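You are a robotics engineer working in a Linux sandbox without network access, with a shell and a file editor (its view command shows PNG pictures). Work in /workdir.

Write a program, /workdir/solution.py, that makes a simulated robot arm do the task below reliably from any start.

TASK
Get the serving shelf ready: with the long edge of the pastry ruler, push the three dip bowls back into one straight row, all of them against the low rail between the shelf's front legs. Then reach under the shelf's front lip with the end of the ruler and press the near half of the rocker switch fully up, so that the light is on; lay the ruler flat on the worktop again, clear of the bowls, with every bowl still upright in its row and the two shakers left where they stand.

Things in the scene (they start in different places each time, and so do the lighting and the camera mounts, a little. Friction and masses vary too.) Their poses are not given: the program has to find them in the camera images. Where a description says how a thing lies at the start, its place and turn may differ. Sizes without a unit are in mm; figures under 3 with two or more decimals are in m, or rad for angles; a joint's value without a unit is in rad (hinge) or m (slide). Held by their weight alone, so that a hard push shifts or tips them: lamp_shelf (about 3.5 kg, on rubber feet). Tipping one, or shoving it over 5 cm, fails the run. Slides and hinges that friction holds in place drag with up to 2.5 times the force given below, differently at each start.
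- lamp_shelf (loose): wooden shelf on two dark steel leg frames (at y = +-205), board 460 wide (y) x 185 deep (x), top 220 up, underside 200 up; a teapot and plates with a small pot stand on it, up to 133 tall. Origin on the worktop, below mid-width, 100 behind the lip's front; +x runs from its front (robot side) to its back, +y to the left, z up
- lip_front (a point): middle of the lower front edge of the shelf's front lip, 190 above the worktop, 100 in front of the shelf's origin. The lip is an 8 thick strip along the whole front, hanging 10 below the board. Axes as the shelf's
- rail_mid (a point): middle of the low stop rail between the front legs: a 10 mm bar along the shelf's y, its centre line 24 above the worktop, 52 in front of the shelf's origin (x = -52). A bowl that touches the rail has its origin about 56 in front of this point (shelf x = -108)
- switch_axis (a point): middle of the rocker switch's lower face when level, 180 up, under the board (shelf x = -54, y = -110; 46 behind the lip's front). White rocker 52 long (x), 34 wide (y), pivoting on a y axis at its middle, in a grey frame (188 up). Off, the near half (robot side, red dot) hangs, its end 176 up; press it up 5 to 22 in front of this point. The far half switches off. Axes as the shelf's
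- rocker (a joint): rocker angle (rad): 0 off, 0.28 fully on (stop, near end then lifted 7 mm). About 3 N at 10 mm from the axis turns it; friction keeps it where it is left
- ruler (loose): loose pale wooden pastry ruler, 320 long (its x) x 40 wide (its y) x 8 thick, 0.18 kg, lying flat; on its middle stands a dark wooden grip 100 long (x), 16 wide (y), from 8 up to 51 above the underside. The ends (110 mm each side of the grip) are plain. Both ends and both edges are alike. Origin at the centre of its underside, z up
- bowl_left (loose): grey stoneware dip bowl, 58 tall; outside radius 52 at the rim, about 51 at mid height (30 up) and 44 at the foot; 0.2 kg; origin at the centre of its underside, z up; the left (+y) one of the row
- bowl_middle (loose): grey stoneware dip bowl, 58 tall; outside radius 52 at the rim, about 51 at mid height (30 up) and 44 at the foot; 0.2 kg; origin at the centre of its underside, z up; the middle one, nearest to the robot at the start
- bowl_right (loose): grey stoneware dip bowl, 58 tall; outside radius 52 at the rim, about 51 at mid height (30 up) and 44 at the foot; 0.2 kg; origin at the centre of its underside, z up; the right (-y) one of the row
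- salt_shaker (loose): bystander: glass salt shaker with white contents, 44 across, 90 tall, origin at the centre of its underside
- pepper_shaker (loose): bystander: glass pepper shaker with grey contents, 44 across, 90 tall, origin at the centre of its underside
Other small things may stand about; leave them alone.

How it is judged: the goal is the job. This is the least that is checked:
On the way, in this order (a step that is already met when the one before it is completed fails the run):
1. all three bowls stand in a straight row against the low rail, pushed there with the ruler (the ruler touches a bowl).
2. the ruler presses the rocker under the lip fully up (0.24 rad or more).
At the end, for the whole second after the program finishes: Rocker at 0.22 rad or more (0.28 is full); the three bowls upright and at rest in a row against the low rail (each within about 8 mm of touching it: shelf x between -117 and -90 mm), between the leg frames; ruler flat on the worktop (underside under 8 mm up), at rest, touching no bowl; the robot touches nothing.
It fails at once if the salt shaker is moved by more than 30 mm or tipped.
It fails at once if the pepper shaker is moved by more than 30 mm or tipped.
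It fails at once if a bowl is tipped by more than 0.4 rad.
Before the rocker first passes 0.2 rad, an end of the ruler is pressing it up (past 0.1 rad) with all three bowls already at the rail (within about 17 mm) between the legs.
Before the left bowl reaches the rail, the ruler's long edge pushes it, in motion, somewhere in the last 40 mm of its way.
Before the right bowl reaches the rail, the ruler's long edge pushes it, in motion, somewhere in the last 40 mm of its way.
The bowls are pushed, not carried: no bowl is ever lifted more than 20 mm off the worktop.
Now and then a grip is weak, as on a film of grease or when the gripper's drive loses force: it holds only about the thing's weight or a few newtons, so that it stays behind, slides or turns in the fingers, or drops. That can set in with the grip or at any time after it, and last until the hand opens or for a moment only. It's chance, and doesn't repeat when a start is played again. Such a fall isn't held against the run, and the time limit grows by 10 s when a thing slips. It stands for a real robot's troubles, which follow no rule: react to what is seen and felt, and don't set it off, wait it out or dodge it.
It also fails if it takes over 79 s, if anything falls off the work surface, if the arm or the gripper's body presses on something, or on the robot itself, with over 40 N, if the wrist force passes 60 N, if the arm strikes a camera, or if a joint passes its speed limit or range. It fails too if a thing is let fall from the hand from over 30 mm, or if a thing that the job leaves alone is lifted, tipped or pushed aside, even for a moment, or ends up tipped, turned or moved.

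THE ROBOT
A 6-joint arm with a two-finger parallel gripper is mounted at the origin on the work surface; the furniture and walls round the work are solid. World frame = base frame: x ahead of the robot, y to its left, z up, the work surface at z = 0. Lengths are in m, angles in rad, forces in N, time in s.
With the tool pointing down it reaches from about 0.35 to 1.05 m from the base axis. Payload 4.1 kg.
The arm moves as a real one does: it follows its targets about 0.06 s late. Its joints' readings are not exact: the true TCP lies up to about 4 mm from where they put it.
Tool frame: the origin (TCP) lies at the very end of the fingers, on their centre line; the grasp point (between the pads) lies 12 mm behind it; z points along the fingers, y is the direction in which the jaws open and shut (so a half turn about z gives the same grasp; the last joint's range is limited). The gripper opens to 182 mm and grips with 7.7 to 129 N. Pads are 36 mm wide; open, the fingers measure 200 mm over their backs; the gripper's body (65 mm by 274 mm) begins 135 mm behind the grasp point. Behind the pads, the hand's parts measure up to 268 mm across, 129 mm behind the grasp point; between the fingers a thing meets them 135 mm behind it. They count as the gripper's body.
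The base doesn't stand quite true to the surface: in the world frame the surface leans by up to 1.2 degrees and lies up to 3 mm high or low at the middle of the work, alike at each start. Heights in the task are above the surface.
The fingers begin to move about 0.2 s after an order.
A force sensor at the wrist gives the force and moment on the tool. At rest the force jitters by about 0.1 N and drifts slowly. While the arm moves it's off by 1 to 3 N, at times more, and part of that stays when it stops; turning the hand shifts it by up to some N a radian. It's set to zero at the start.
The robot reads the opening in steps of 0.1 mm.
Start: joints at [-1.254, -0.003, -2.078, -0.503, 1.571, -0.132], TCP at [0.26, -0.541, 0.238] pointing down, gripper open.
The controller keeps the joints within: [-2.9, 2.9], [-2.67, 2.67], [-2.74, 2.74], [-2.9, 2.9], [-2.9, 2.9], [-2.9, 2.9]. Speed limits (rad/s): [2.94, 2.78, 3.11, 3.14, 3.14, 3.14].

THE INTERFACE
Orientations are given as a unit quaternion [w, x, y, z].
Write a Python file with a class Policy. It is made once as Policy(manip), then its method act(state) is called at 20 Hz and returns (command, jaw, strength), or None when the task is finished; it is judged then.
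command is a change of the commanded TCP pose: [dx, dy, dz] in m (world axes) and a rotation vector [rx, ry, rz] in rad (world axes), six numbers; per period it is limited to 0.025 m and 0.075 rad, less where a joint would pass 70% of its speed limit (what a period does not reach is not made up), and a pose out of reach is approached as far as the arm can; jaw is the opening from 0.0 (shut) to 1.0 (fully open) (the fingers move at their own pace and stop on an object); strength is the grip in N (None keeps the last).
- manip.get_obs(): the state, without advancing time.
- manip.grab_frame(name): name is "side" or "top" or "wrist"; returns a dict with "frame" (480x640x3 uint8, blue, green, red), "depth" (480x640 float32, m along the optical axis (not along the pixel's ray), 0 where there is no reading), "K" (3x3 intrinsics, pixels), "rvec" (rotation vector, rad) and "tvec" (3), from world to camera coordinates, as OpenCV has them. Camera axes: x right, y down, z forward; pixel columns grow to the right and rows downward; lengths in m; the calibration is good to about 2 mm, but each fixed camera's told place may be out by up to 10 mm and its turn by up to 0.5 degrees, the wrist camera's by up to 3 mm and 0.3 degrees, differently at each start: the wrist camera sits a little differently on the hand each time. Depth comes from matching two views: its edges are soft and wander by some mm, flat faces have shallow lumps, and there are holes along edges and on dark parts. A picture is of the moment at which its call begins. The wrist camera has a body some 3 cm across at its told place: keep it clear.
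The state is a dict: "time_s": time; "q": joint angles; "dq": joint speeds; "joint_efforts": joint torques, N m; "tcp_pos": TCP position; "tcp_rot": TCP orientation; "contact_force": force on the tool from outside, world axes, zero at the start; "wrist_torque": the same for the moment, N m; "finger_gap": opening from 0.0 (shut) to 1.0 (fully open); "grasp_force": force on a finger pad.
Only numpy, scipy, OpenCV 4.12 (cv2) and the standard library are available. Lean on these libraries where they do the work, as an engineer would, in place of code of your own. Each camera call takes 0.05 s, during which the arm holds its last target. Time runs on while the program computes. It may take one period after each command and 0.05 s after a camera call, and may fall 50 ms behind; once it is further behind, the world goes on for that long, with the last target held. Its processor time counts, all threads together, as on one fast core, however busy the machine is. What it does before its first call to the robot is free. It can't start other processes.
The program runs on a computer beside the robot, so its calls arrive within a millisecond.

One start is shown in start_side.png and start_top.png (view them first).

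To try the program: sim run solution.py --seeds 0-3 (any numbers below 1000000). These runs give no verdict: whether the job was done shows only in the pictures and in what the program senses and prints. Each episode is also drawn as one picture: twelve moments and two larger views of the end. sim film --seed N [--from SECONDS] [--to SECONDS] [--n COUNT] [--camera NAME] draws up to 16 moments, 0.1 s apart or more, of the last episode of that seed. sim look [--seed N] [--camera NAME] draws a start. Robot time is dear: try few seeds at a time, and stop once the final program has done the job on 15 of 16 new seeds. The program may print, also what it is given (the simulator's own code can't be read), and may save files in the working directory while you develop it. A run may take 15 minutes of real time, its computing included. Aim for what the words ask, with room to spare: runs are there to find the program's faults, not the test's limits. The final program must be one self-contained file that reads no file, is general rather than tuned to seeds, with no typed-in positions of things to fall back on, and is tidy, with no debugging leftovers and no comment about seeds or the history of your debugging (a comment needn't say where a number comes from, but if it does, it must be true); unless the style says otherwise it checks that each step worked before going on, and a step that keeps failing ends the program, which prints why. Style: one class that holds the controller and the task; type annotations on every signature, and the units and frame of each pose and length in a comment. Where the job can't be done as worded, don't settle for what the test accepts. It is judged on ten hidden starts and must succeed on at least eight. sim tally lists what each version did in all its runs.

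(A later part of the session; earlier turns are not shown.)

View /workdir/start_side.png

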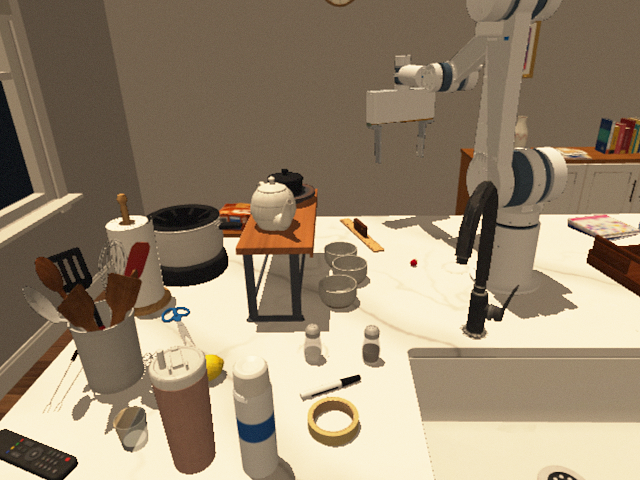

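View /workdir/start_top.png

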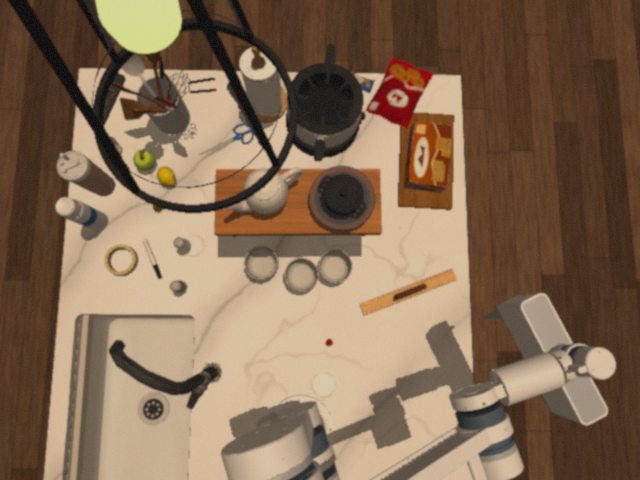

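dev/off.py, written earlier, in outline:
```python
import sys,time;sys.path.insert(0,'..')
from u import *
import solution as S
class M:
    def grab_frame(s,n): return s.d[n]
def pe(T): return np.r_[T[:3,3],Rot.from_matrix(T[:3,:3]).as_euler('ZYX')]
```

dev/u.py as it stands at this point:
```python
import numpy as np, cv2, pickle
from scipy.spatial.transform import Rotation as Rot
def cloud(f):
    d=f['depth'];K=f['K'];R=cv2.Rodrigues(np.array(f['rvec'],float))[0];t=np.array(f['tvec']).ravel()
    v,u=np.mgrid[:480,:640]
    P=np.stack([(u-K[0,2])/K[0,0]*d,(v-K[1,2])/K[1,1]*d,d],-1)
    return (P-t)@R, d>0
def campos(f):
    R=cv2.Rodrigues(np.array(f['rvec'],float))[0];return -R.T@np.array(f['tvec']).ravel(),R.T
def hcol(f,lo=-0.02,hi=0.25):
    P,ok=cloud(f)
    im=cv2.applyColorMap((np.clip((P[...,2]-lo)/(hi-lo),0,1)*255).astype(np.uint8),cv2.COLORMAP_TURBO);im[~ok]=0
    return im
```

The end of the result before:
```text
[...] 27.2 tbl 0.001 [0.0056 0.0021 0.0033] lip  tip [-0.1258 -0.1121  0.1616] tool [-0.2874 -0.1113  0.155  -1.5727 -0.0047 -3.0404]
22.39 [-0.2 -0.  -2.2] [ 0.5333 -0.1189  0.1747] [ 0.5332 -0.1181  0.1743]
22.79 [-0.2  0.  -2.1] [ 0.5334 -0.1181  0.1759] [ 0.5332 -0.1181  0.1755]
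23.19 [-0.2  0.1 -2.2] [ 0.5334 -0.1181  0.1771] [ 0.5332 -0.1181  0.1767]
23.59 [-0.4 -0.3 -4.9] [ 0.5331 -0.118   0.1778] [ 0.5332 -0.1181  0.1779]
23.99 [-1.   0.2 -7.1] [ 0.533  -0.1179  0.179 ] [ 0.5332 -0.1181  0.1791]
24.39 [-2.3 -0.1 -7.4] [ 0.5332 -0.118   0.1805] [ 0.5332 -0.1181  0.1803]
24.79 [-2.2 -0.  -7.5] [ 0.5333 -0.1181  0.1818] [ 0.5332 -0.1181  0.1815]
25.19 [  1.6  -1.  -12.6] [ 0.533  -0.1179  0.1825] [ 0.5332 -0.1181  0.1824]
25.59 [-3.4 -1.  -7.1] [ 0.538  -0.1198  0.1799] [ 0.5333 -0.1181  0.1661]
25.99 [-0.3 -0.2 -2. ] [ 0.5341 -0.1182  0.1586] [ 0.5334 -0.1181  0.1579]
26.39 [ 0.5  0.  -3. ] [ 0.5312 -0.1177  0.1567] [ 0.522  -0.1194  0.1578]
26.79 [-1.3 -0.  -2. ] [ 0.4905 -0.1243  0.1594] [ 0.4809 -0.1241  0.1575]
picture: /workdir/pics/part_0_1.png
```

```bash
cd /workdir/dev; cat > o4.py <<'E'
from off import *
for n in sys.argv[1:]:
    L,F=pickle.load(open(f'log/{n}.pkl','rb'))
    for f in F[3:8]:
        m.d={'wrist':f['f']};p.state=f['st'];p.table=f['table'];v=p._look('wrist')
        T=v['tool']@f['held'];W=v['points'][v['wood']];T,sh=p._fit_ruler(W[p._ruler_distance(p._local(T,W))<.02],T)
        P=p._local(T,W);P=P[p._ruler_distance(P)<.003];g=P[P[:,2]>.03]
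        cp,Rc=campos(f['f']);Tw=p._measured_world_pose()
        Q=p._local(v['tool'],v['points'][~v['wood']]);Q=Q[(abs(Q[:,0])<.022)&(abs(Q[:,1])>.04)&(abs(Q[:,1])<.07)&(Q[:,2]<.012)&(Q[:,2]>-.06)]
        print(round(f['st']['time_s'],1),'gap',round(p._gap(),4),f['st']['grasp_force'],'held',pe(np.linalg.inv(v['tool'])@T),'ext',P[:,0].min().round(4),P[:,0].max().round(4),'grip',g[:,0].min().round(4),g[:,0].max().round(4),np.percentile(g[:,2],80).round(4),'cam',p._local(Tw,cp),f['f']['K'][0,0].round(1),'fing',np.percentile(Q[:,0],95).round(4))
E
python3 o4.py 6a4fd bd079; cd ..;  sim film --seed 0 --from 24 --to 30.2 --n 4 --camera wrist
```

View /workdir/pics/part_0_1.png

```text
10.6 gap 0.0993 109.99499201774597 held [ 0.0007  0.001   0.0297 -1.5723  0.0005 -3.1377] ext -0.1628 0.1609 grip -0.0487 0.0483 0.051 cam [ 0.0754 -0.0073 -0.2446] 477.3 fing 0.0171
13.9 gap 0.0993 109.99580025672913 held [ 0.0005  0.002   0.0216 -1.5698  0.0006 -3.1386] ext -0.1597 0.161 grip -0.0479 0.0495 0.043 cam [ 0.0754 -0.0073 -0.2446] 477.3 fing 0.017
20.7 gap 0.0993 109.9952781200409 held [ 0.0005  0.0019  0.0217 -1.5732  0.0004 -3.1407] ext -0.1599 0.1609 grip -0.0476 0.0491 0.0431 cam [ 0.0753 -0.0073 -0.2445] 477.3 fing 0.017
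22.7 gap 0.0993 109.9949312210083 held [ 0.0006  0.0015  0.0216 -1.5695  0.0007 -3.1394] ext -0.1607 0.1599 grip -0.0481 0.0488 0.0431 cam [ 0.0754 -0.0073 -0.2446] 477.3 fing 0.017
23.8 gap 0.0993 109.99533176422119 held [ 0.0006  0.0019  0.0217 -1.5734  0.0008 -3.1405] ext -0.1602 0.1579 grip -0.0475 0.0491 0.0431 cam [ 0.0753 -0.0073 -0.2445] 477.3 fing 0.017
8.0 gap 0.0994 109.99701261520386 held [ 0.0002 -0.0014  0.0177 -1.5711 -0.001  -3.1398] ext -0.1625 0.1629 grip -0.0482 0.0486 0.051 cam [ 0.0753 -0.0073 -0.2445] 477.3 fing 0.0174
10.4 gap 0.0994 109.9968159198761 held [ 0.0003 -0.0019  0.0176 -1.571  -0.0009  3.1414] ext -0.1621 0.1627 grip -0.0486 0.0481 0.051 cam [ 0.0754 -0.0073 -0.2446] 477.3 fing 0.0174
16.6 gap 0.0994 109.99655842781067 held [ 0.0003 -0.0018  0.0177 -1.5701 -0.0012 -3.1396] ext -0.1628 0.1621 grip -0.0487 0.0482 0.051 cam [ 0.0754 -0.0074 -0.2445] 477.3 fing 0.0174
18.6 gap 0.0994 109.99611139297485 held [ 0.0002 -0.0016  0.0177 -1.5717 -0.001  -3.1408] ext -0.1625 0.1629 grip -0.0485 0.0485 0.051 cam [ 0.0753 -0.0073 -0.2446] 477.3 fing 0.0175
19.8 gap 0.0994 109.99571084976196 held [ 0.0003 -0.0014  0.0177 -1.5706 -0.001   3.1408] ext -0.1628 0.1562 grip -0.0483 0.0488 0.0511 cam [ 0.0754 -0.0073 -0.2446] 477.3 fing 0.0175
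picture: /workdir/pics/part_1_0.png
```

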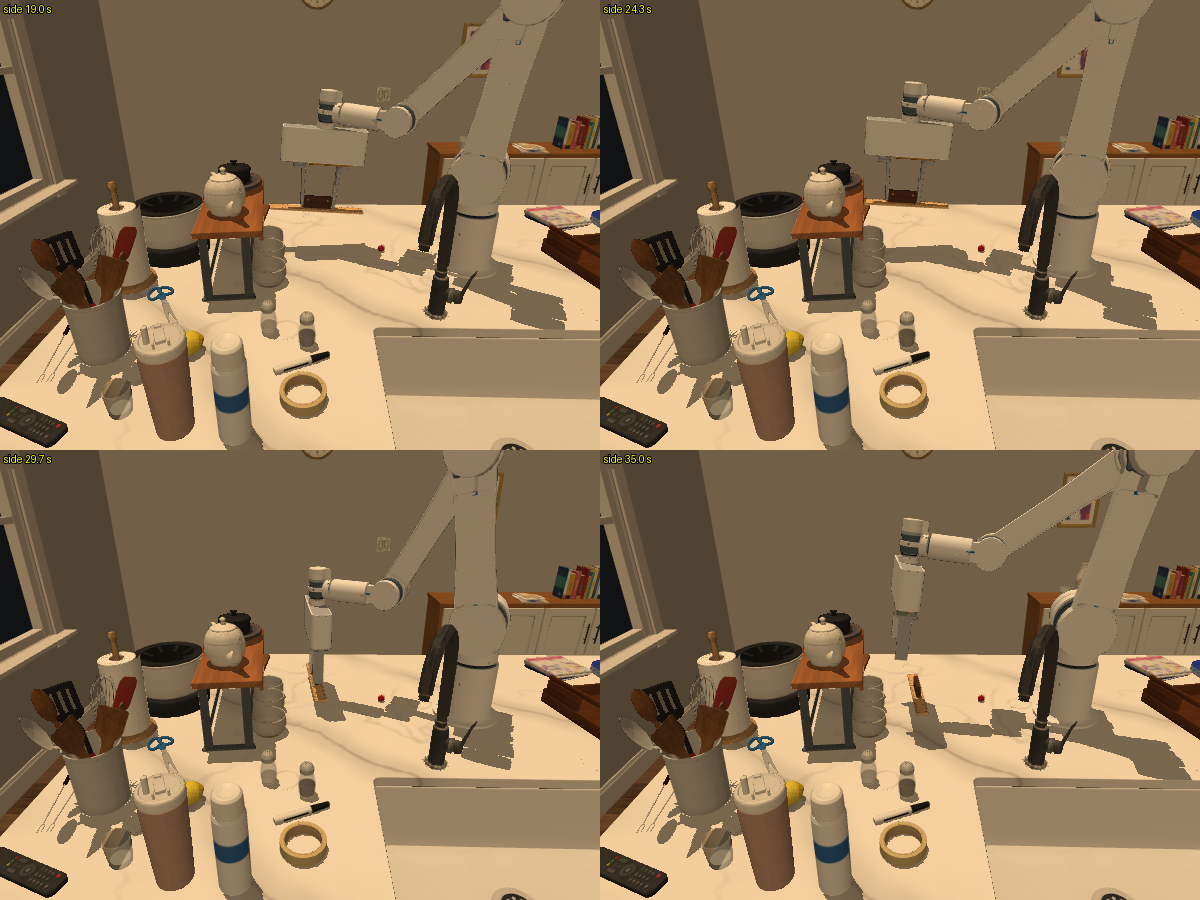

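```bash
cd /workdir/dev; cat > o5.py <<'E'
from off import *
L,F=pickle.load(open(f'log/{sys.argv[1]}.pkl','rb'))
for st,cur,tg in L:
    if float(sys.argv[2])<st['time_s']<float(sys.argv[3]): print(round(st['time_s'],2),st['contact_force'].round(1),st['wrist_torque'].round(2),st['tcp_pos'],(1000*(st['tcp_pos']-tg[:3,3])).round(1),(Rot.from_quat(st['tcp_rot'],scalar_first=True)*Rot.from_matrix(tg[:3,:3]).inv()).as_rotvec().round(3),round(st['finger_gap']*182,1),round(st['grasp_force'],1))
E
python3 o5.py 6a4fd 7.3 10.7; echo; python3 o5.py bd079 25 26.2; echo;  python3 o5.py bd079 11.5 16
```

```bash
cd /workdir/dev; python3 - <<'E'
from u import *
L,F=pickle.load(open('log/bd079.pkl','rb'))
a,b=F[7]['f']['frame'],F[8]['f']['frame']
cv2.imwrite('a.png',np.hstack([a,b,np.clip(128+4*(b.astype(int)-a),0,255).astype(np.uint8)]))
E
```

View /workdir/dev/a.png

```text
7.33 [ 0.2 -0.1  0.2] [-0.    0.01  0.01] [ 0.5974 -0.3896  0.0246] [-0.7 -0.7 -0.6] [ 0.     0.001 -0.002] 124.0 0.0
7.38 [ 0.1 -0.2  0.1] [0.   0.03 0.  ] [ 0.5974 -0.3896  0.0246] [-0.7 -0.8 -0.6] [ 0.     0.    -0.002] 124.0 0.0
7.43 [ 0.1 -0.1 -0. ] [ 0.02  0.02 -0.  ] [ 0.5974 -0.3896  0.0246] [-0.7 -0.8 -0.6] [ 0.     0.    -0.002] 124.0 0.0
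7.48 [ 0.1  0.1 -0.2] [ 0.02  0.02 -0.01] [ 0.5974 -0.3896  0.0246] [-0.7 -0.8 -0.6] [ 0.     0.    -0.002] 124.0 0.0
7.53 [ 0.   0.  -0.1] [ 0.02  0.03 -0.01] [ 0.5974 -0.3896  0.0246] [-0.7 -0.8 -0.6] [ 0.     0.    -0.002] 118.6 0.0
7.58 [ 0.1 -0.   0. ] [ 0.02  0.03 -0.  ] [ 0.5975 -0.3896  0.0246] [-0.7 -0.8 -0.6] [ 0.     0.    -0.002] 108.5 0.0
7.63 [0.8 3.3 1.1] [0.51 0.08 0.  ] [ 0.5974 -0.3896  0.0246] [-0.7 -0.8 -0.6] [ 0.     0.    -0.002] 99.8 19.9
7.68 [-0.3  0.4  1.1] [0.11 0.15 0.01] [ 0.5974 -0.3896  0.0246] [-0.7 -0.8 -0.6] [ 0.     0.    -0.002] 99.8 20.0
7.73 [-0.2  0.4  1.2] [0.05 0.19 0.01] [ 0.5975 -0.3896  0.0246] [-0.7 -0.8 -0.6] [ 0.     0.    -0.002] 99.8 20.0
7.78 [-0.2  0.4  0.8] [0.06 0.18 0.  ] [ 0.5975 -0.3896  0.0246] [-0.7 -0.8 -0.6] [ 0.     0.    -0.002] 99.8 20.0
7.83 [0.2 0.1 0.6] [-0.02  0.05 -0.  ] [ 0.5974 -0.3896  0.0246] [-0.7 -0.8 -0.6] [ 0.     0.    -0.002] 99.9 8.4
7.88 [ 0.3 -0.2  0.4] [-0.01 -0.01 -0.01] [ 0.5974 -0.3896  0.0246] [-0.7 -0.8 -0.7] [ 0.     0.    -0.002] 99.9 4.4
7.93 [0.5 0.1 0.2] [-0.02 -0.01 -0.  ] [ 0.5974 -0.3896  0.0246] [-0.7 -0.8 -0.8] [ 0.     0.    -0.002] 99.9 4.1
7.98 [0.5 0.  0.1] [-0.02  0.   -0.01] [ 0.5974 -0.3896  0.0245] [-0.7 -0.7 -1. ] [ 0.     0.    -0.002] 99.9 4.1
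8.03 [ 0.2 -0.1  0.3] [-0.01  0.01  0.01] [ 0.5975 -0.3896  0.0246] [-0.7 -0.8 -1.3] [ 0.     0.    -0.001] 99.9 4.1
8.08 [ 0.3  0.5 -1.1] [ 0.05  0.06 -0.  ] [ 0.5975 -0.3896  0.0247] [-0.7 -0.8 -1.4] [ 0.     0.    -0.002] 99.9 4.1
8.13 [-0.4 -0.  -1. ] [-0.01  0.19  0.  ] [ 0.5976 -0.3897  0.0251] [-0.5 -0.9 -1.1] [-0.    -0.    -0.002] 99.9 4.1
8.18 [-0.4  0.2 -0.4] [-0.02  0.18 -0.  ] [ 0.5978 -0.3898  0.0257] [-0.4 -1.  -0.5] [-0.001 -0.001 -0.002] 100.0 4.1
8.23 [-0.4  0.   0.1] [-0.04  0.18 -0.01] [ 0.598  -0.3901  0.0264] [-0.1 -1.2  0.2] [-0.001 -0.001 -0.002] 100.0 4.1
8.28 [-0.4 -0.  -0.5] [-0.03  0.19  0.  ] [ 0.5981 -0.3901  0.0268] [ 0.6 -1.   0.6] [-0.002 -0.002 -0.002] 100.0 4.1
8.33 [-0.4 -0.6 -0.3] [-0.04  0.18  0.  ] [ 0.5982 -0.3902  0.0271] [ 1.8 -0.5  0.9] [-0.002 -0.002 -0.002] 100.0 4.1
8.38 [-0.8 -0.  -0.4] [-0.04  0.19 -0.01] [ 0.5983 -0.3903  0.0274] [3.8 0.3 1.2] [-0.002 -0.003 -0.   ] 100.0 4.1
8.43 [ 0.3 -0.8  0.2] [-0.11 -0.07 -0.02] [ 0.5981 -0.3902  0.0276] [6.2 1.6 1.5] [-0.002 -0.003  0.001] 100.0 4.1
8.48 [ 0.7 -0.6  0.9] [-0.06 -0.1  -0.01] [ 0.5973 -0.3894  0.0274] [8.3 3.8 1.3] [-0.002 -0.002  0.004] 100.0 4.1
8.53 [ 1.6  1.5 -0.1] [ 0.11 -0.2   0.  ] [ 0.5956 -0.3881  0.0269] [9.7 6.6 0.9] [-0.    -0.     0.007] 100.0 4.1
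8.58 [ 1.3  1.6 -0.6] [ 0.17 -0.15  0.01] [ 0.5931 -0.3877  0.0264] [10.2  8.4  0.4] [0.001 0.001 0.009] 99.9 4.1
8.63 [ 1.2 -0.1 -0.6] [ 0.15 -0.12  0.02] [ 0.5899 -0.3888  0.0263] [10.2  8.8  0.3] [0.001 0.001 0.01 ] 99.9 4.1
8.68 [ 0.6  0.1 -0.9] [ 0.09 -0.03  0.  ] [ 0.5864 -0.3909  0.0263] [9.6 8.2 0.4] [0.    0.001 0.009] 99.9 4.1
8.73 [1.3 0.6 0.1] [ 0.05 -0.01  0.  ] [ 0.5826 -0.3934  0.0264] [9.  7.2 0.5] [0.    0.001 0.007] 99.9 4.1
8.78 [ 1.7  0.4 -0.6] [0.03 0.01 0.01] [ 0.5789 -0.3959  0.0263] [8.3 6.1 0.4] [-0.     0.001  0.005] 99.9 4.1
8.83 [ 0.   0.3 -1.2] [0.04 0.02 0.01] [ 0.5754 -0.3984  0.0264] [7.8 5.1 0.6] [-0.001  0.     0.004] 99.9 4.1
8.88 [ 0.   0.2 -1. ] [0.04 0.01 0.01] [ 0.5719 -0.4006  0.0264] [7.4 4.3 0.6] [-0.001  0.     0.002] 99.9 4.1
8.93 [-1.2  0.2 -0.1] [0.03 0.01 0.  ] [ 0.5685 -0.4027  0.0264] [7.1 3.7 0.7] [-0.001  0.     0.001] 99.9 4.1
8.98 [-0.  -0.2  0.5] [ 0.03 -0.    0.01] [ 0.5652 -0.4046  0.0264] [6.9 3.3 0.7] [-0.001 -0.     0.001] 99.9 4.1
9.03 [ 0.3 -0.5  1.2] [ 0.04 -0.01  0.  ] [ 0.562  -0.4063  0.0264] [6.7 3.  0.7] [-0.001 -0.     0.   ] 99.9 4.1
9.08 [-0.5 -0.4  0.4] [ 0.06 -0.03 -0.01] [ 0.5589 -0.408   0.0264] [6.6 2.8 0.7] [-0.001 -0.     0.   ] 99.9 4.1
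9.13 [ 0.7 -0.   0.5] [ 0.05 -0.05  0.01] [ 0.5558 -0.4096  0.0264] [6.6 2.7 0.8] [-0.001 -0.     0.   ] 99.9 4.1
9.18 [ 0.5 -0.   0.3] [ 0.05 -0.06 -0.01] [ 0.5527 -0.4111  0.0264] [6.6 2.6 0.8] [-0.002 -0.    -0.   ] 99.9 4.1
9.23 [ 0.3  0.5 -0. ] [ 0.06 -0.04 -0.01] [ 0.5496 -0.4127  0.0264] [6.6 2.5 0.8] [-0.002 -0.    -0.   ] 99.9 4.1
9.28 [0.8 0.1 0.4] [ 0.06 -0.06  0.01] [ 0.5465 -0.4142  0.0264] [6.5 2.5 0.9] [-0.002 -0.    -0.   ] 99.9 4.1
9.33 [ 1.1  0.3 -0.1] [ 0.06 -0.07  0.  ] [ 0.5435 -0.4157  0.0263] [6.6 2.5 0.9] [-0.002 -0.    -0.   ] 99.9 4.1
9.38 [0.5 0.2 0.6] [ 0.06 -0.05 -0.01] [ 0.5404 -0.4171  0.0263] [6.5 2.5 0.9] [-0.002 -0.    -0.   ] 99.9 4.1
9.43 [0.5 0.8 1. ] [ 0.06 -0.05 -0.  ] [ 0.5373 -0.4186  0.0262] [6.5 2.5 0.8] [-0.002 -0.    -0.   ] 99.9 4.1
9.48 [0.3 0.2 0.9] [ 0.07 -0.05  0.  ] [ 0.5342 -0.4201  0.0261] [6.4 2.4 0.8] [-0.002  0.    -0.   ] 99.9 4.1
9.53 [ 0.9  0.3 -0.1] [ 0.05 -0.07  0.01] [ 0.5311 -0.4215  0.0261] [5.9 2.2 0.8] [-0.002  0.    -0.   ] 99.9 4.1
9.58 [0.7 0.2 0.4] [ 0.04 -0.03 -0.01] [ 0.5281 -0.4229  0.026 ] [4.8 1.7 0.8] [-0.002  0.    -0.   ] 99.9 4.1
9.63 [ 1.  -0.3  0.6] [ 0.03 -0.01 -0.  ] [ 0.5254 -0.4243  0.026 ] [3.1 0.9 0.7] [-0.002  0.    -0.   ] 99.9 4.1
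9.68 [ 0.3 -0.3  0.6] [0.02 0.03 0.01] [ 0.5231 -0.4253  0.0259] [1.4 0.2 0.7] [-0.002  0.    -0.001] 99.9 4.1
9.73 [-0.  -0.   0.1] [0.02 0.03 0.01] [ 0.5216 -0.426   0.0259] [ 0.  -0.5  0.7] [-0.002  0.001 -0.001] 99.9 4.1
9.78 [-0.1 -0.  -0. ] [ 0.03  0.   -0.  ] [ 0.521  -0.4264  0.0259] [-0.6 -0.9  0.6] [-0.002  0.    -0.001] 99.9 4.1
9.83 [ 0.1 -0.1  0.1] [-0.    0.05 -0.01] [ 0.5209 -0.4265  0.0259] [-0.7 -1.   0.1] [-0.002  0.    -0.001] 99.9 4.1
9.88 [ 0.3 -0.  -0.2] [ 0.02  0.04 -0.01] [ 0.5209 -0.4265  0.0259] [-0.7 -1.  -1. ] [-0.002  0.    -0.001] 99.9 4.1
9.93 [-0.8  0.2 -1.3] [-0.02  0.2  -0.  ] [ 0.5209 -0.4265  0.0261] [-0.6 -1.  -2.7] [-0.002  0.    -0.001] 99.9 4.1
9.98 [-1.2  0.6 -1.8] [-0.01  0.21  0.  ] [ 0.5212 -0.4269  0.0272] [-0.3 -1.4 -4.1] [-0.003 -0.001 -0.001] 99.9 4.1
10.03 [ 0.4  0.7 -1. ] [-0.06  0.11 -0.01] [ 0.5218 -0.4274  0.0293] [ 0.3 -2.  -4.4] [-0.005 -0.003 -0.001] 100.0 4.1
10.08 [ 0.7  0.8 -0.8] [ 0.06 -0.02  0.  ] [ 0.5217 -0.4273  0.0315] [ 0.1 -1.8 -4. ] [-0.005 -0.003 -0.001] 100.0 4.1
10.13 [ 0.8  0.6 -1.7] [0.05 0.01 0.  ] [ 0.5213 -0.4269  0.0338] [-0.2 -1.4 -2.8] [-0.004 -0.002 -0.001] 99.9 4.1
10.18 [ 0.2  0.8 -0.4] [ 0.05 -0.   -0.  ] [ 0.5211 -0.4267  0.0362] [-0.4 -1.2 -1. ] [-0.004 -0.002 -0.001] 99.9 4.1
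10.23 [-0.7  0.4 -1.3] [0.02 0.04 0.01] [ 0.521  -0.4265  0.0379] [-0.5 -1.   0.7] [-0.004 -0.002 -0.001] 99.8 20.0
10.28 [ 0.  -0.1 -1.5] [ 0.01  0.03 -0.  ] [ 0.5208 -0.4264  0.0386] [-0.7 -0.9  1.4] [-0.004 -0.001 -0.001] 99.8 20.0
10.33 [ 0.3 -0.2 -2.5] [0.02 0.02 0.01] [ 0.5207 -0.4262  0.0386] [-0.8 -0.7  1.4] [-0.003 -0.001 -0.001] 99.3 110.0
10.38 [-0.3 -0.1 -2.1] [ 0.02  0.06 -0.  ] [ 0.5205 -0.426   0.0384] [-1.  -0.5  1.2] [-0.003 -0.    -0.001] 99.3 110.0
10.43 [ 0.1 -0.1 -2.1] [ 0.02  0.04 -0.  ] [ 0.5205 -0.426   0.0384] [-1.  -0.5  1.2] [-0.002 -0.    -0.001] 99.3 110.0
10.48 [ 0.2  0.  -2. ] [0.02 0.04 0.01] [ 0.5204 -0.4259  0.0383] [-1.1 -0.4  1. ] [-0.002  0.    -0.001] 99.3 110.0
10.53 [ 0.1  0.1 -2.1] [0.03 0.04 0.  ] [ 0.5203 -0.4259  0.0383] [-1.2 -0.4  1. ] [-0.002  0.    -0.001] 99.3 110.0
10.58 [-0.   0.  -2.1] [ 0.02  0.03 -0.  ] [ 0.5203 -0.4259  0.0382] [-1.2 -0.4  0.5] [-0.002  0.    -0.001] 99.3 110.0
10.68 [ 0.6  0.1 -1.4] [ 0.05 -0.02  0.01] [ 0.5205 -0.4255  0.0382] [-0.9  0.  -1.9] [-0.001 -0.    -0.001] 99.3 110.0

25.04 [  0.1  -0.7 -10. ] [-0.29  1.68 -0.11] [ 0.5332 -0.118   0.1824] [0.  0.  0.2] [-0.002  0.001  0.001] 99.4 110.0
25.09 [  1.   -1.1 -11. ] [-0.42  1.73 -0.2 ] [ 0.5332 -0.1179  0.1825] [0.  0.2 0.1] [-0.001  0.001  0.   ] 99.4 110.0
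25.14 [  1.1  -1.  -11.7] [-0.43  1.8  -0.18] [ 0.5331 -0.1178  0.1825] [-0.1  0.2 -0. ] [-0.001  0.001  0.   ] 99.4 110.1
25.19 [  1.6  -1.  -12.6] [-0.41  1.78 -0.19] [ 0.533  -0.1179  0.1825] [-0.2  0.2  0.1] [-0.001  0.001  0.   ] 99.4 110.1
25.24 [  1.6  -0.9 -13.2] [-0.41  1.9  -0.2 ] [ 0.533  -0.1178  0.1826] [-0.2  0.2  0.7] [-0.001  0.001  0.   ] 99.4 110.1
25.29 [  1.8  -0.7 -13.6] [-0.43  1.91 -0.19] [ 0.533  -0.1178  0.1826] [-0.2  0.3  1.7] [-0.001  0.001  0.   ] 99.4 110.1
25.34 [  1.6  -0.7 -13.6] [-0.43  1.94 -0.2 ] [ 0.533  -0.1178  0.1827] [-0.2  0.3  3.4] [-0.001  0.001  0.   ] 99.4 110.1
25.39 [  1.4  -0.7 -13.6] [-0.43  1.93 -0.19] [ 0.533  -0.1178  0.1826] [-0.2  0.3  5.7] [-0.001  0.001  0.   ] 99.4 110.1
25.44 [ -6.2   0.7 -13.6] [0.04 3.95 0.23] [ 0.5333 -0.1179  0.1826] [0.  0.2 8.3] [-0.001  0.001  0.   ] 99.4 110.1
25.49 [ -6.2   1.  -16.1] [0.11 4.45 0.31] [ 0.5346 -0.1185  0.1824] [ 1.4 -0.4 10.9] [-0.003 -0.002  0.   ] 99.4 110.1
25.54 [ -3.7  -0.3 -11.1] [-0.06  2.95  0.11] [ 0.5366 -0.1193  0.1818] [ 3.4 -1.2 13. ] [-0.004 -0.007  0.   ] 99.4 110.1
25.59 [-3.4 -1.  -7.1] [-0.26  1.68 -0.03] [ 0.538  -0.1198  0.1799] [ 4.7 -1.7 13.9] [-0.006 -0.01   0.   ] 99.4 110.0
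25.64 [ 0.7 -0.3 -1.1] [ 0.04  0.14 -0.  ] [ 0.5394 -0.1194  0.1778] [ 6.1 -1.3 14.3] [-0.004 -0.014  0.   ] 99.4 110.0
25.69 [ 0.8  0.5 -1.8] [0.07 0.19 0.01] [ 0.5392 -0.1192  0.1741] [ 5.8 -1.  13. ] [-0.003 -0.013  0.   ] 99.4 110.0
25.74 [-0.1 -0.9 -2.9] [ 0.01  0.28 -0.01] [ 0.538  -0.1191  0.1699] [ 4.6 -1.  10.4] [-0.002 -0.01  -0.   ] 99.4 110.0
25.79 [-0.9 -0.3 -3.7] [-0.03  0.3  -0.  ] [ 0.5366 -0.1189  0.1657] [ 3.2 -0.8  7.3] [-0.001 -0.007 -0.001] 99.4 110.0
25.84 [ 0.2  0.1 -2.6] [-0.02  0.31 -0.  ] [ 0.5354 -0.1187  0.1622] [ 2.  -0.5  4.3] [ 0.    -0.004 -0.001] 99.4 110.0
25.89 [-0.1  0.4 -3.4] [-0.01  0.32 -0.02] [ 0.5346 -0.1184  0.1599] [ 1.2 -0.3  2.1] [ 0.001 -0.002 -0.001] 99.4 110.0
25.94 [-0.2 -0.1 -2.5] [0.01 0.3  0.  ] [ 0.5342 -0.1183  0.1587] [ 0.8 -0.1  0.9] [ 0.002 -0.001 -0.001] 99.4 110.0
25.99 [-0.3 -0.2 -2. ] [-0.01  0.29  0.01] [ 0.5341 -0.1182  0.1586] [ 0.8 -0.1  0.7] [ 0.002 -0.001 -0.001] 99.4 110.0
26.04 [ 0.1 -0.3 -1.9] [-0.    0.24 -0.  ] [ 0.5342 -0.1182  0.1586] [ 0.8 -0.1  0.7] [ 0.001 -0.001 -0.001] 99.4 110.0
26.09 [ 0.  -0.3 -2. ] [-0.    0.26  0.  ] [ 0.5342 -0.1183  0.1586] [ 0.8 -0.1  0.8] [ 0.001 -0.001 -0.001] 99.4 110.0
26.14 [ 0.1 -0.4 -2.2] [-0.02  0.27 -0.  ] [ 0.5342 -0.1183  0.1586] [ 1.  -0.1  0.8] [ 0.001 -0.001 -0.001] 99.4 110.0

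11.54 [-0.6  0.7 -3.2] [0.   0.05 0.02] [ 0.4582 -0.0154  0.038 ] [-2.2  0.4  0.9] [ 0.001  0.005 -0.001] 99.4 110.0
11.59 [-0.3  1.2 -3.4] [0.01 0.05 0.03] [ 0.4582 -0.0154  0.0364] [-2.2  0.4 -0.7] [ 0.001  0.005 -0.001] 99.4 110.0
11.64 [ 0.3  0.7 -2.7] [-0.    0.04  0.02] [ 0.4587 -0.0155  0.0364] [-1.7  0.3 -0.7] [ 0.001  0.004 -0.001] 99.4 110.0
11.69 [ 0.2  1.2 -2.4] [0.03 0.02 0.03] [ 0.4593 -0.0156  0.0368] [-1.1  0.2 -0.3] [ 0.001  0.002 -0.001] 99.4 110.0
11.74 [ 0.6  0.9 -2.1] [-0.    0.02  0.02] [ 0.4594 -0.0157  0.0369] [-1.   0.2 -0.2] [ 0.     0.002 -0.001] 99.4 110.0
11.79 [ 0.5  1.1 -2.3] [0.01 0.02 0.02] [ 0.4595 -0.0157  0.037 ] [-0.9  0.2 -0.1] [ 0.     0.001 -0.001] 99.4 110.0
11.84 [ 0.2  0.8 -1.9] [0.01 0.03 0.01] [ 0.4597 -0.0157  0.0371] [-1.3  0.1  0. ] [ 0.     0.002 -0.001] 99.4 110.0
11.89 [ 0.4  1.2 -2.1] [0.02 0.05 0.02] [ 0.4598 -0.0158  0.0372] [-2.2 -0.1  0.1] [ 0.     0.002 -0.001] 99.4 110.0
11.94 [ 0.4  0.8 -2.3] [0.02 0.05 0.01] [ 0.4601 -0.0158  0.0374] [-3.8 -0.4  0.3] [-0.     0.004 -0.001] 99.4 110.0
11.99 [ 0.7  0.4 -1.9] [0.01 0.06 0.02] [ 0.4606 -0.0159  0.0378] [-5.7 -0.7  0.7] [-0.001  0.005 -0.001] 99.4 110.0
12.04 [ 1.   1.  -1.4] [0.01 0.01 0.02] [ 0.4613 -0.0161  0.038 ] [-7.8 -1.2  0.8] [-0.002  0.006 -0.001] 99.4 110.0
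12.09 [-0.   1.3 -2.7] [0.03 0.16 0.01] [ 0.4619 -0.0162  0.0374] [-10.1  -1.6   0.2] [-0.002  0.009 -0.001] 99.4 110.0
12.14 [-0.5  1.6 -2.8] [-0.    0.18  0.02] [ 0.4637 -0.0163  0.0368] [-11.2  -2.1  -0.4] [-0.003  0.011 -0.   ] 99.4 110.0
12.19 [-0.8  1.7 -1.6] [0.01 0.11 0.03] [ 0.467  -0.0164  0.0367] [-10.8  -2.5  -0.5] [-0.004  0.011  0.001] 99.4 110.0
12.24 [ 0.2  1.4 -1.5] [0.01 0.06 0.02] [ 0.471  -0.0164  0.0369] [-9.7 -2.8 -0.3] [-0.005  0.01   0.001] 99.4 110.0
12.29 [-0.5  0.4 -2.3] [-0.12  0.42  0.01] [ 0.4749 -0.0165  0.0371] [-8.7 -3.2 -0.2] [-0.007  0.01   0.001] 99.4 110.0
12.34 [ 0.6  0.4 -2.7] [-0.02  0.22  0.02] [ 0.4785 -0.016   0.0372] [-8.  -3.  -0.1] [-0.006  0.009  0.   ] 99.4 110.0
12.39 [ 0.6  0.7 -2.3] [0.01 0.22 0.01] [ 0.4819 -0.0151  0.0373] [-7.5 -2.5  0. ] [-0.005  0.008  0.001] 99.4 110.0
12.44 [ 0.2  0.6 -2. ] [0.   0.24 0.01] [ 0.4851 -0.0144  0.0374] [-7.2 -2.1  0.1] [-0.004  0.008  0.   ] 99.4 110.0
12.49 [-0.9  1.1 -1.6] [-0.01  0.25  0.01] [ 0.4883 -0.0139  0.0375] [-7.  -1.9  0.2] [-0.003  0.008  0.   ] 99.4 110.0
12.54 [-0.7  1.1 -1.7] [-0.01  0.27  0.01] [ 0.4913 -0.0133  0.0376] [-6.8 -1.7  0.3] [-0.003  0.007  0.   ] 99.4 110.0
12.59 [ 0.3  2.  -2.1] [-0.01  0.28  0.01] [ 0.4944 -0.0128  0.0377] [-6.6 -1.6  0.4] [-0.002  0.007  0.   ] 99.4 110.0
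12.64 [-0.2  1.1 -1.8] [-0.01  0.29  0.02] [ 0.4975 -0.0124  0.0378] [-6.5 -1.5  0.4] [-0.002  0.007  0.   ] 99.4 110.0
12.69 [-0.7  1.2 -1.4] [-0.01  0.29  0.02] [ 0.5005 -0.012   0.0379] [-6.3 -1.4  0.5] [-0.002  0.006  0.   ] 99.4 110.0
12.74 [-0.9  0.3 -1.3] [-0.02  0.32  0.01] [ 0.5035 -0.0116  0.038 ] [-6.3 -1.3  0.6] [-0.002  0.006  0.   ] 99.4 110.0
12.79 [-0.6  0.7 -1.9] [-0.02  0.32  0.  ] [ 0.5065 -0.0113  0.038 ] [-6.2 -1.3  0.6] [-0.002  0.006  0.   ] 99.4 110.0
12.84 [ 0.   1.5 -1.9] [0.01 0.37 0.01] [ 0.5094 -0.0109  0.038 ] [-6.2 -1.3  0.6] [-0.001  0.006  0.   ] 99.4 110.0
12.89 [ 0.2  1.1 -2.2] [0.01 0.36 0.01] [ 0.5124 -0.0105  0.0381] [-6.1 -1.2  0.6] [-0.001  0.006  0.   ] 99.4 110.0
12.94 [-0.3  1.3 -1.7] [-0.08  0.59  0.03] [ 0.5152 -0.0103  0.038 ] [-6.2 -1.3  0.5] [-0.001  0.006  0.   ] 99.4 110.0
12.99 [-0.5  0.2 -2.2] [-0.08  0.63  0.01] [ 0.518  -0.0099  0.038 ] [-6.3 -1.3  0.5] [-0.001  0.006  0.   ] 99.4 110.0
13.04 [-1.6  1.1 -1.9] [-0.05  0.64  0.02] [ 0.5209 -0.0096  0.038 ] [-6.3 -1.3  0.5] [-0.001  0.006 -0.   ] 99.4 110.0
13.09 [-1.2  2.2 -2.7] [-0.06  0.66  0.04] [ 0.5238 -0.0092  0.038 ] [-6.3 -1.2  0.5] [-0.001  0.006 -0.   ] 99.4 110.0
13.14 [-1.1  2.  -1.7] [-0.06  0.65  0.03] [ 0.5268 -0.0089  0.0381] [-6.2 -1.2  0.5] [-0.001  0.006 -0.   ] 99.4 110.0
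13.19 [-1.4  1.4 -2.3] [-0.06  0.67  0.03] [ 0.5298 -0.0085  0.0382] [-6.1 -1.2  0.6] [-0.001  0.006 -0.   ] 99.4 110.0
13.24 [-0.3  1.3 -2.4] [-0.07  0.68  0.04] [ 0.5327 -0.0082  0.0382] [-6.1 -1.2  0.6] [-0.001  0.006 -0.   ] 99.4 110.0
13.29 [-0.8  1.7 -2.5] [-0.07  0.67  0.02] [ 0.5357 -0.0079  0.0382] [-6.1 -1.2  0.6] [-0.001  0.006 -0.   ] 99.4 110.0
13.34 [-0.4  0.7 -3. ] [-0.07  0.68  0.01] [ 0.5386 -0.0075  0.0382] [-6.1 -1.2  0.6] [-0.001  0.006 -0.   ] 99.4 110.0
13.39 [-1.5  1.6 -3.1] [-0.06  0.71  0.03] [ 0.5415 -0.0072  0.0383] [-6.1 -1.1  0.6] [-0.001  0.006  0.   ] 99.4 110.0
13.44 [-2.1  0.3 -2.9] [-0.06  0.72  0.03] [ 0.5444 -0.0069  0.0383] [-6.  -1.2  0.7] [-0.001  0.006 -0.   ] 99.4 110.0
13.49 [-2.1  0.6 -2.6] [-0.06  0.71  0.03] [ 0.5473 -0.0065  0.0383] [-6.1 -1.1  0.6] [-0.001  0.006  0.   ] 99.4 110.0
13.54 [-1.6  1.  -2.5] [-0.07  0.73  0.02] [ 0.5503 -0.0062  0.0384] [-5.9 -1.1  0.7] [-0.001  0.006 -0.   ] 99.4 110.0
13.59 [-1.5  0.2 -2.9] [-0.08  0.73  0.03] [ 0.5532 -0.0059  0.0384] [-5.4 -1.1  0.7] [-0.001  0.005 -0.   ] 99.4 110.0
13.64 [-0.7  1.  -3.1] [-0.07  0.7   0.02] [ 0.556  -0.0055  0.0384] [-4.4 -1.   0.7] [-0.001  0.004  0.   ] 99.4 110.0
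13.69 [-0.4  0.7 -3. ] [-0.07  0.66  0.04] [ 0.5585 -0.0053  0.0384] [-3.  -0.8  0.6] [-0.001  0.002  0.   ] 99.4 110.0
13.74 [-0.1  0.7 -1.9] [-0.06  0.65  0.03] [ 0.5605 -0.005   0.0383] [-1.4 -0.6  0.6] [-0.     0.001  0.   ] 99.4 110.0
13.79 [-0.3  0.9 -2.3] [-0.06  0.65  0.04] [ 0.5619 -0.0049  0.0383] [-0.2 -0.5  0.5] [-0.    -0.001  0.   ] 99.4 110.0
13.84 [-0.7  1.  -2.5] [-0.07  0.69  0.03] [ 0.5624 -0.0048  0.0382] [ 0.1 -0.4  0.5] [ 0.    -0.001  0.   ] 99.4 110.0
13.89 [-1.1  1.  -2.3] [-0.08  0.76  0.02] [ 0.5625 -0.0047  0.0382] [-0.1 -0.4  0.5] [ 0.    -0.001  0.   ] 99.4 110.0
13.94 [-1.2  0.8 -2.3] [-0.11  0.75  0.04] [ 0.5625 -0.0048  0.0382] [-0.4 -0.4  0.5] [-0.    -0.001  0.   ] 99.4 110.0
13.99 [-0.7  0.8 -2.2] [-0.15  0.69  0.02] [ 0.5625 -0.0047  0.0382] [-0.6 -0.5  0.5] [ 0.    -0.001  0.   ] 99.4 110.0
14.04 [-1.8  0.7 -2.6] [-0.15  0.88  0.01] [ 0.5625 -0.0047  0.0382] [-0.8 -0.5  0.5] [ 0.    -0.001 -0.   ] 99.4 110.0
14.09 [-1.2  1.1 -2.5] [-0.06  0.78  0.03] [ 0.563  -0.0047  0.0385] [-0.5 -0.5  0.8] [-0.    -0.002 -0.   ] 99.4 110.0
14.14 [-1.2  1.1 -2.4] [-0.06  0.75  0.04] [ 0.5638 -0.0048  0.0389] [-0.1 -0.6  1.2] [-0.    -0.003 -0.   ] 99.4 110.0
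14.19 [-0.5  0.8 -1.7] [-0.07  0.75  0.03] [ 0.5644 -0.0047  0.0393] [ 0.4 -0.6  1.6] [-0.    -0.004  0.   ] 99.4 110.0
14.24 [-1.1  1.2 -2.1] [-0.07  0.75  0.02] [ 0.565  -0.0048  0.0396] [ 0.6 -0.7  1.9] [-0.    -0.005 -0.   ] 99.4 110.0
14.29 [-0.9  1.4 -2. ] [-0.07  0.72  0.02] [ 0.5654 -0.0048  0.0398] [ 0.8 -0.7  2.1] [-0.001 -0.005  0.   ] 99.4 110.0
14.34 [-1.6  1.1 -1.7] [-0.07  0.78  0.03] [ 0.5656 -0.0048  0.0398] [ 0.8 -0.7  2. ] [-0.001 -0.005 -0.   ] 99.4 110.0
14.39 [-1.4  0.9 -2. ] [-0.08  0.79  0.02] [ 0.5658 -0.0047  0.0396] [ 0.8 -0.6  1.9] [-0.001 -0.005  0.   ] 99.4 110.0
14.44 [-1.8  1.1 -2.5] [-0.06  0.81  0.03] [ 0.5661 -0.0047  0.0396] [ 0.8 -0.6  1.9] [-0.    -0.005 -0.   ] 99.4 110.0
14.49 [-1.5  1.2 -2. ] [-0.07  0.8   0.02] [ 0.5664 -0.0046  0.0396] [ 0.8 -0.6  1.8] [-0.001 -0.006  0.   ] 99.4 110.0
14.54 [-1.3  1.3 -2.5] [-0.07  0.77  0.03] [ 0.5667 -0.0046  0.0396] [ 0.8 -0.6  1.8] [-0.001 -0.006  0.   ] 99.4 110.0
14.59 [-0.9  0.9 -1.6] [-0.14  0.71  0.01] [ 0.5669 -0.0046  0.0396] [ 0.9 -0.6  1.9] [-0.001 -0.006 -0.   ] 99.4 110.0
14.64 [-0.7  1.2 -1.9] [-0.06  0.57  0.01] [ 0.5669 -0.0045  0.0393] [ 0.6 -0.6  1.6] [-0.    -0.005  0.   ] 99.4 110.0
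14.69 [-1.2  0.7 -2.1] [-0.09  0.74  0.02] [ 0.5669 -0.0044  0.0391] [ 0.4 -0.5  1.4] [-0.    -0.004 -0.   ] 99.4 110.0
14.74 [-1.7  0.6 -1.6] [-0.13  0.84  0.01] [ 0.567  -0.0044  0.039 ] [ 0.2 -0.5  1.2] [-0.    -0.003  0.   ] 99.4 110.0
14.79 [-1.5  0.6 -1.8] [-0.13  0.89  0.01] [ 0.5671 -0.0043  0.0388] [-0.  -0.5  1.1] [ 0.    -0.003 -0.   ] 99.4 110.0
14.84 [-2.1  0.9 -1.6] [-0.14  1.01 -0.  ] [ 0.5671 -0.0042  0.0387] [-0.2 -0.4  0.9] [ 0.    -0.002 -0.   ] 99.4 110.0
14.89 [-2.6  0.7 -1.9] [-0.17  1.19 -0.02] [ 0.5672 -0.0042  0.0386] [-0.3 -0.5  0.8] [ 0.    -0.002 -0.   ] 99.4 110.0
14.94 [-3.8  0.6 -1.8] [-0.21  1.4  -0.05] [ 0.5674 -0.0041  0.0385] [-0.4 -0.4  0.7] [ 0.    -0.002 -0.   ] 99.4 110.0
14.99 [-4.3  0.6 -1.5] [-0.21  1.64 -0.07] [ 0.5675 -0.0041  0.0384] [-0.6 -0.4  0.6] [ 0.    -0.001 -0.   ] 99.4 110.0
15.04 [-5.2  0.3 -1.5] [-0.25  1.92 -0.11] [ 0.5675 -0.0041  0.0382] [-0.8 -0.4  0.4] [ 0.    -0.001 -0.   ] 99.4 110.0
15.09 [-6.3 -0.  -1.1] [-0.29  2.21 -0.11] [ 0.5676 -0.004   0.0381] [-0.9 -0.4  0.3] [ 0. -0. -0.] 99.4 110.0
15.14 [-7.1 -0.2 -1.2] [-0.35  2.43 -0.15] [ 0.5677 -0.004   0.038 ] [-0.7 -0.3  0.2] [ 0.001 -0.    -0.   ] 99.4 110.0
15.19 [-7.8 -0.2 -1.5] [-0.37  2.59 -0.16] [ 0.5678 -0.0039  0.0379] [ 0.2 -0.2  0. ] [ 0.001  0.    -0.   ] 99.4 110.0
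15.24 [-7.2  0.  -1.6] [-0.38  2.53 -0.16] [ 0.5678 -0.0039  0.0379] [ 2.   0.1 -0.2] [ 0.001  0.    -0.   ] 99.4 110.0
15.29 [-7.2 -0.2 -1.5] [-0.38  2.5  -0.15] [ 0.5678 -0.0039  0.0378] [ 4.9  0.4 -0.6] [ 0.001  0.    -0.   ] 99.4 110.0
15.34 [-7.  -0.1 -1.8] [-0.37  2.48 -0.16] [ 0.5678 -0.0039  0.0378] [ 8.9  0.8 -1. ] [ 0.001  0.    -0.   ] 99.4 110.0
15.39 [ 2.8  0.7 -1. ] [-0.02 -0.01  0.02] [ 0.5671 -0.0037  0.0379] [12.8  1.5 -1.5] [ 0.001  0.001 -0.   ] 99.4 110.0
15.44 [ 1.8  0.3 -2.1] [-0.06  0.15  0.  ] [ 0.564  -0.0032  0.0378] [14.4  2.5 -2.1] [ 0.001  0.002 -0.   ] 99.4 110.0
15.49 [ 1.3  0.6 -1.9] [-0.06  0.19  0.01] [ 0.5592 -0.0024  0.0384] [14.3  3.9 -2. ] [0.001 0.002 0.003] 99.4 110.0
15.54 [-0.1  1.6 -2. ] [0.03 0.31 0.03] [ 0.5532 -0.0017  0.039 ] [12.3  5.  -1.8] [0.    0.002 0.006] 99.4 110.0
15.59 [-1.   1.8 -2.5] [0.04 0.4  0.04] [ 0.5472 -0.002   0.0397] [ 9.2  5.1 -1.5] [-0.     0.002  0.007] 99.4 110.0
15.64 [-1.2  1.  -2.6] [-0.02  0.44  0.02] [ 0.542  -0.0028  0.0405] [ 5.8  4.5 -0.9] [-0.     0.002  0.006] 99.4 110.0
15.69 [-0.9  1.6 -2.8] [0.01 0.46 0.02] [ 0.5383 -0.0036  0.0413] [ 2.8  3.8 -0.2] [0.001 0.001 0.005] 99.4 110.0
15.74 [-0.9  1.8 -2.5] [-0.04  0.45  0.01] [ 0.536  -0.0047  0.0419] [0.7 2.7 0.3] [0.    0.    0.004] 99.4 110.0
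15.79 [-0.3  1.2 -2.3] [-0.06  0.41  0.03] [ 0.5351 -0.0057  0.0423] [-0.1  1.7  0.3] [ 0.    -0.     0.003] 99.4 110.0
15.84 [ 0.7  0.6 -2. ] [-0.07  0.26  0.  ] [ 0.5351 -0.0065  0.0425] [ 0.2  0.9 -1.6] [ 0.    -0.001  0.001] 99.4 110.0
15.89 [-0.1  1.1 -3.9] [-0.03  0.4   0.01] [ 0.5352 -0.007   0.0427] [ 0.8  0.5 -6.1] [-0.    -0.002  0.001] 99.4 110.0
15.94 [ 2.6  0.5 -1.6] [-0.08  0.08  0.01] [ 0.5359 -0.0075  0.0446] [  2.5   0.  -12.3] [-0.001 -0.004  0.   ] 99.4 110.0
15.99 [ 0.7  0.5 -4.5] [-0.05  0.31  0.01] [ 0.5348 -0.0076  0.0472] [  2.6   0.  -20.5] [-0.    -0.001  0.   ] 99.4 110.0
```

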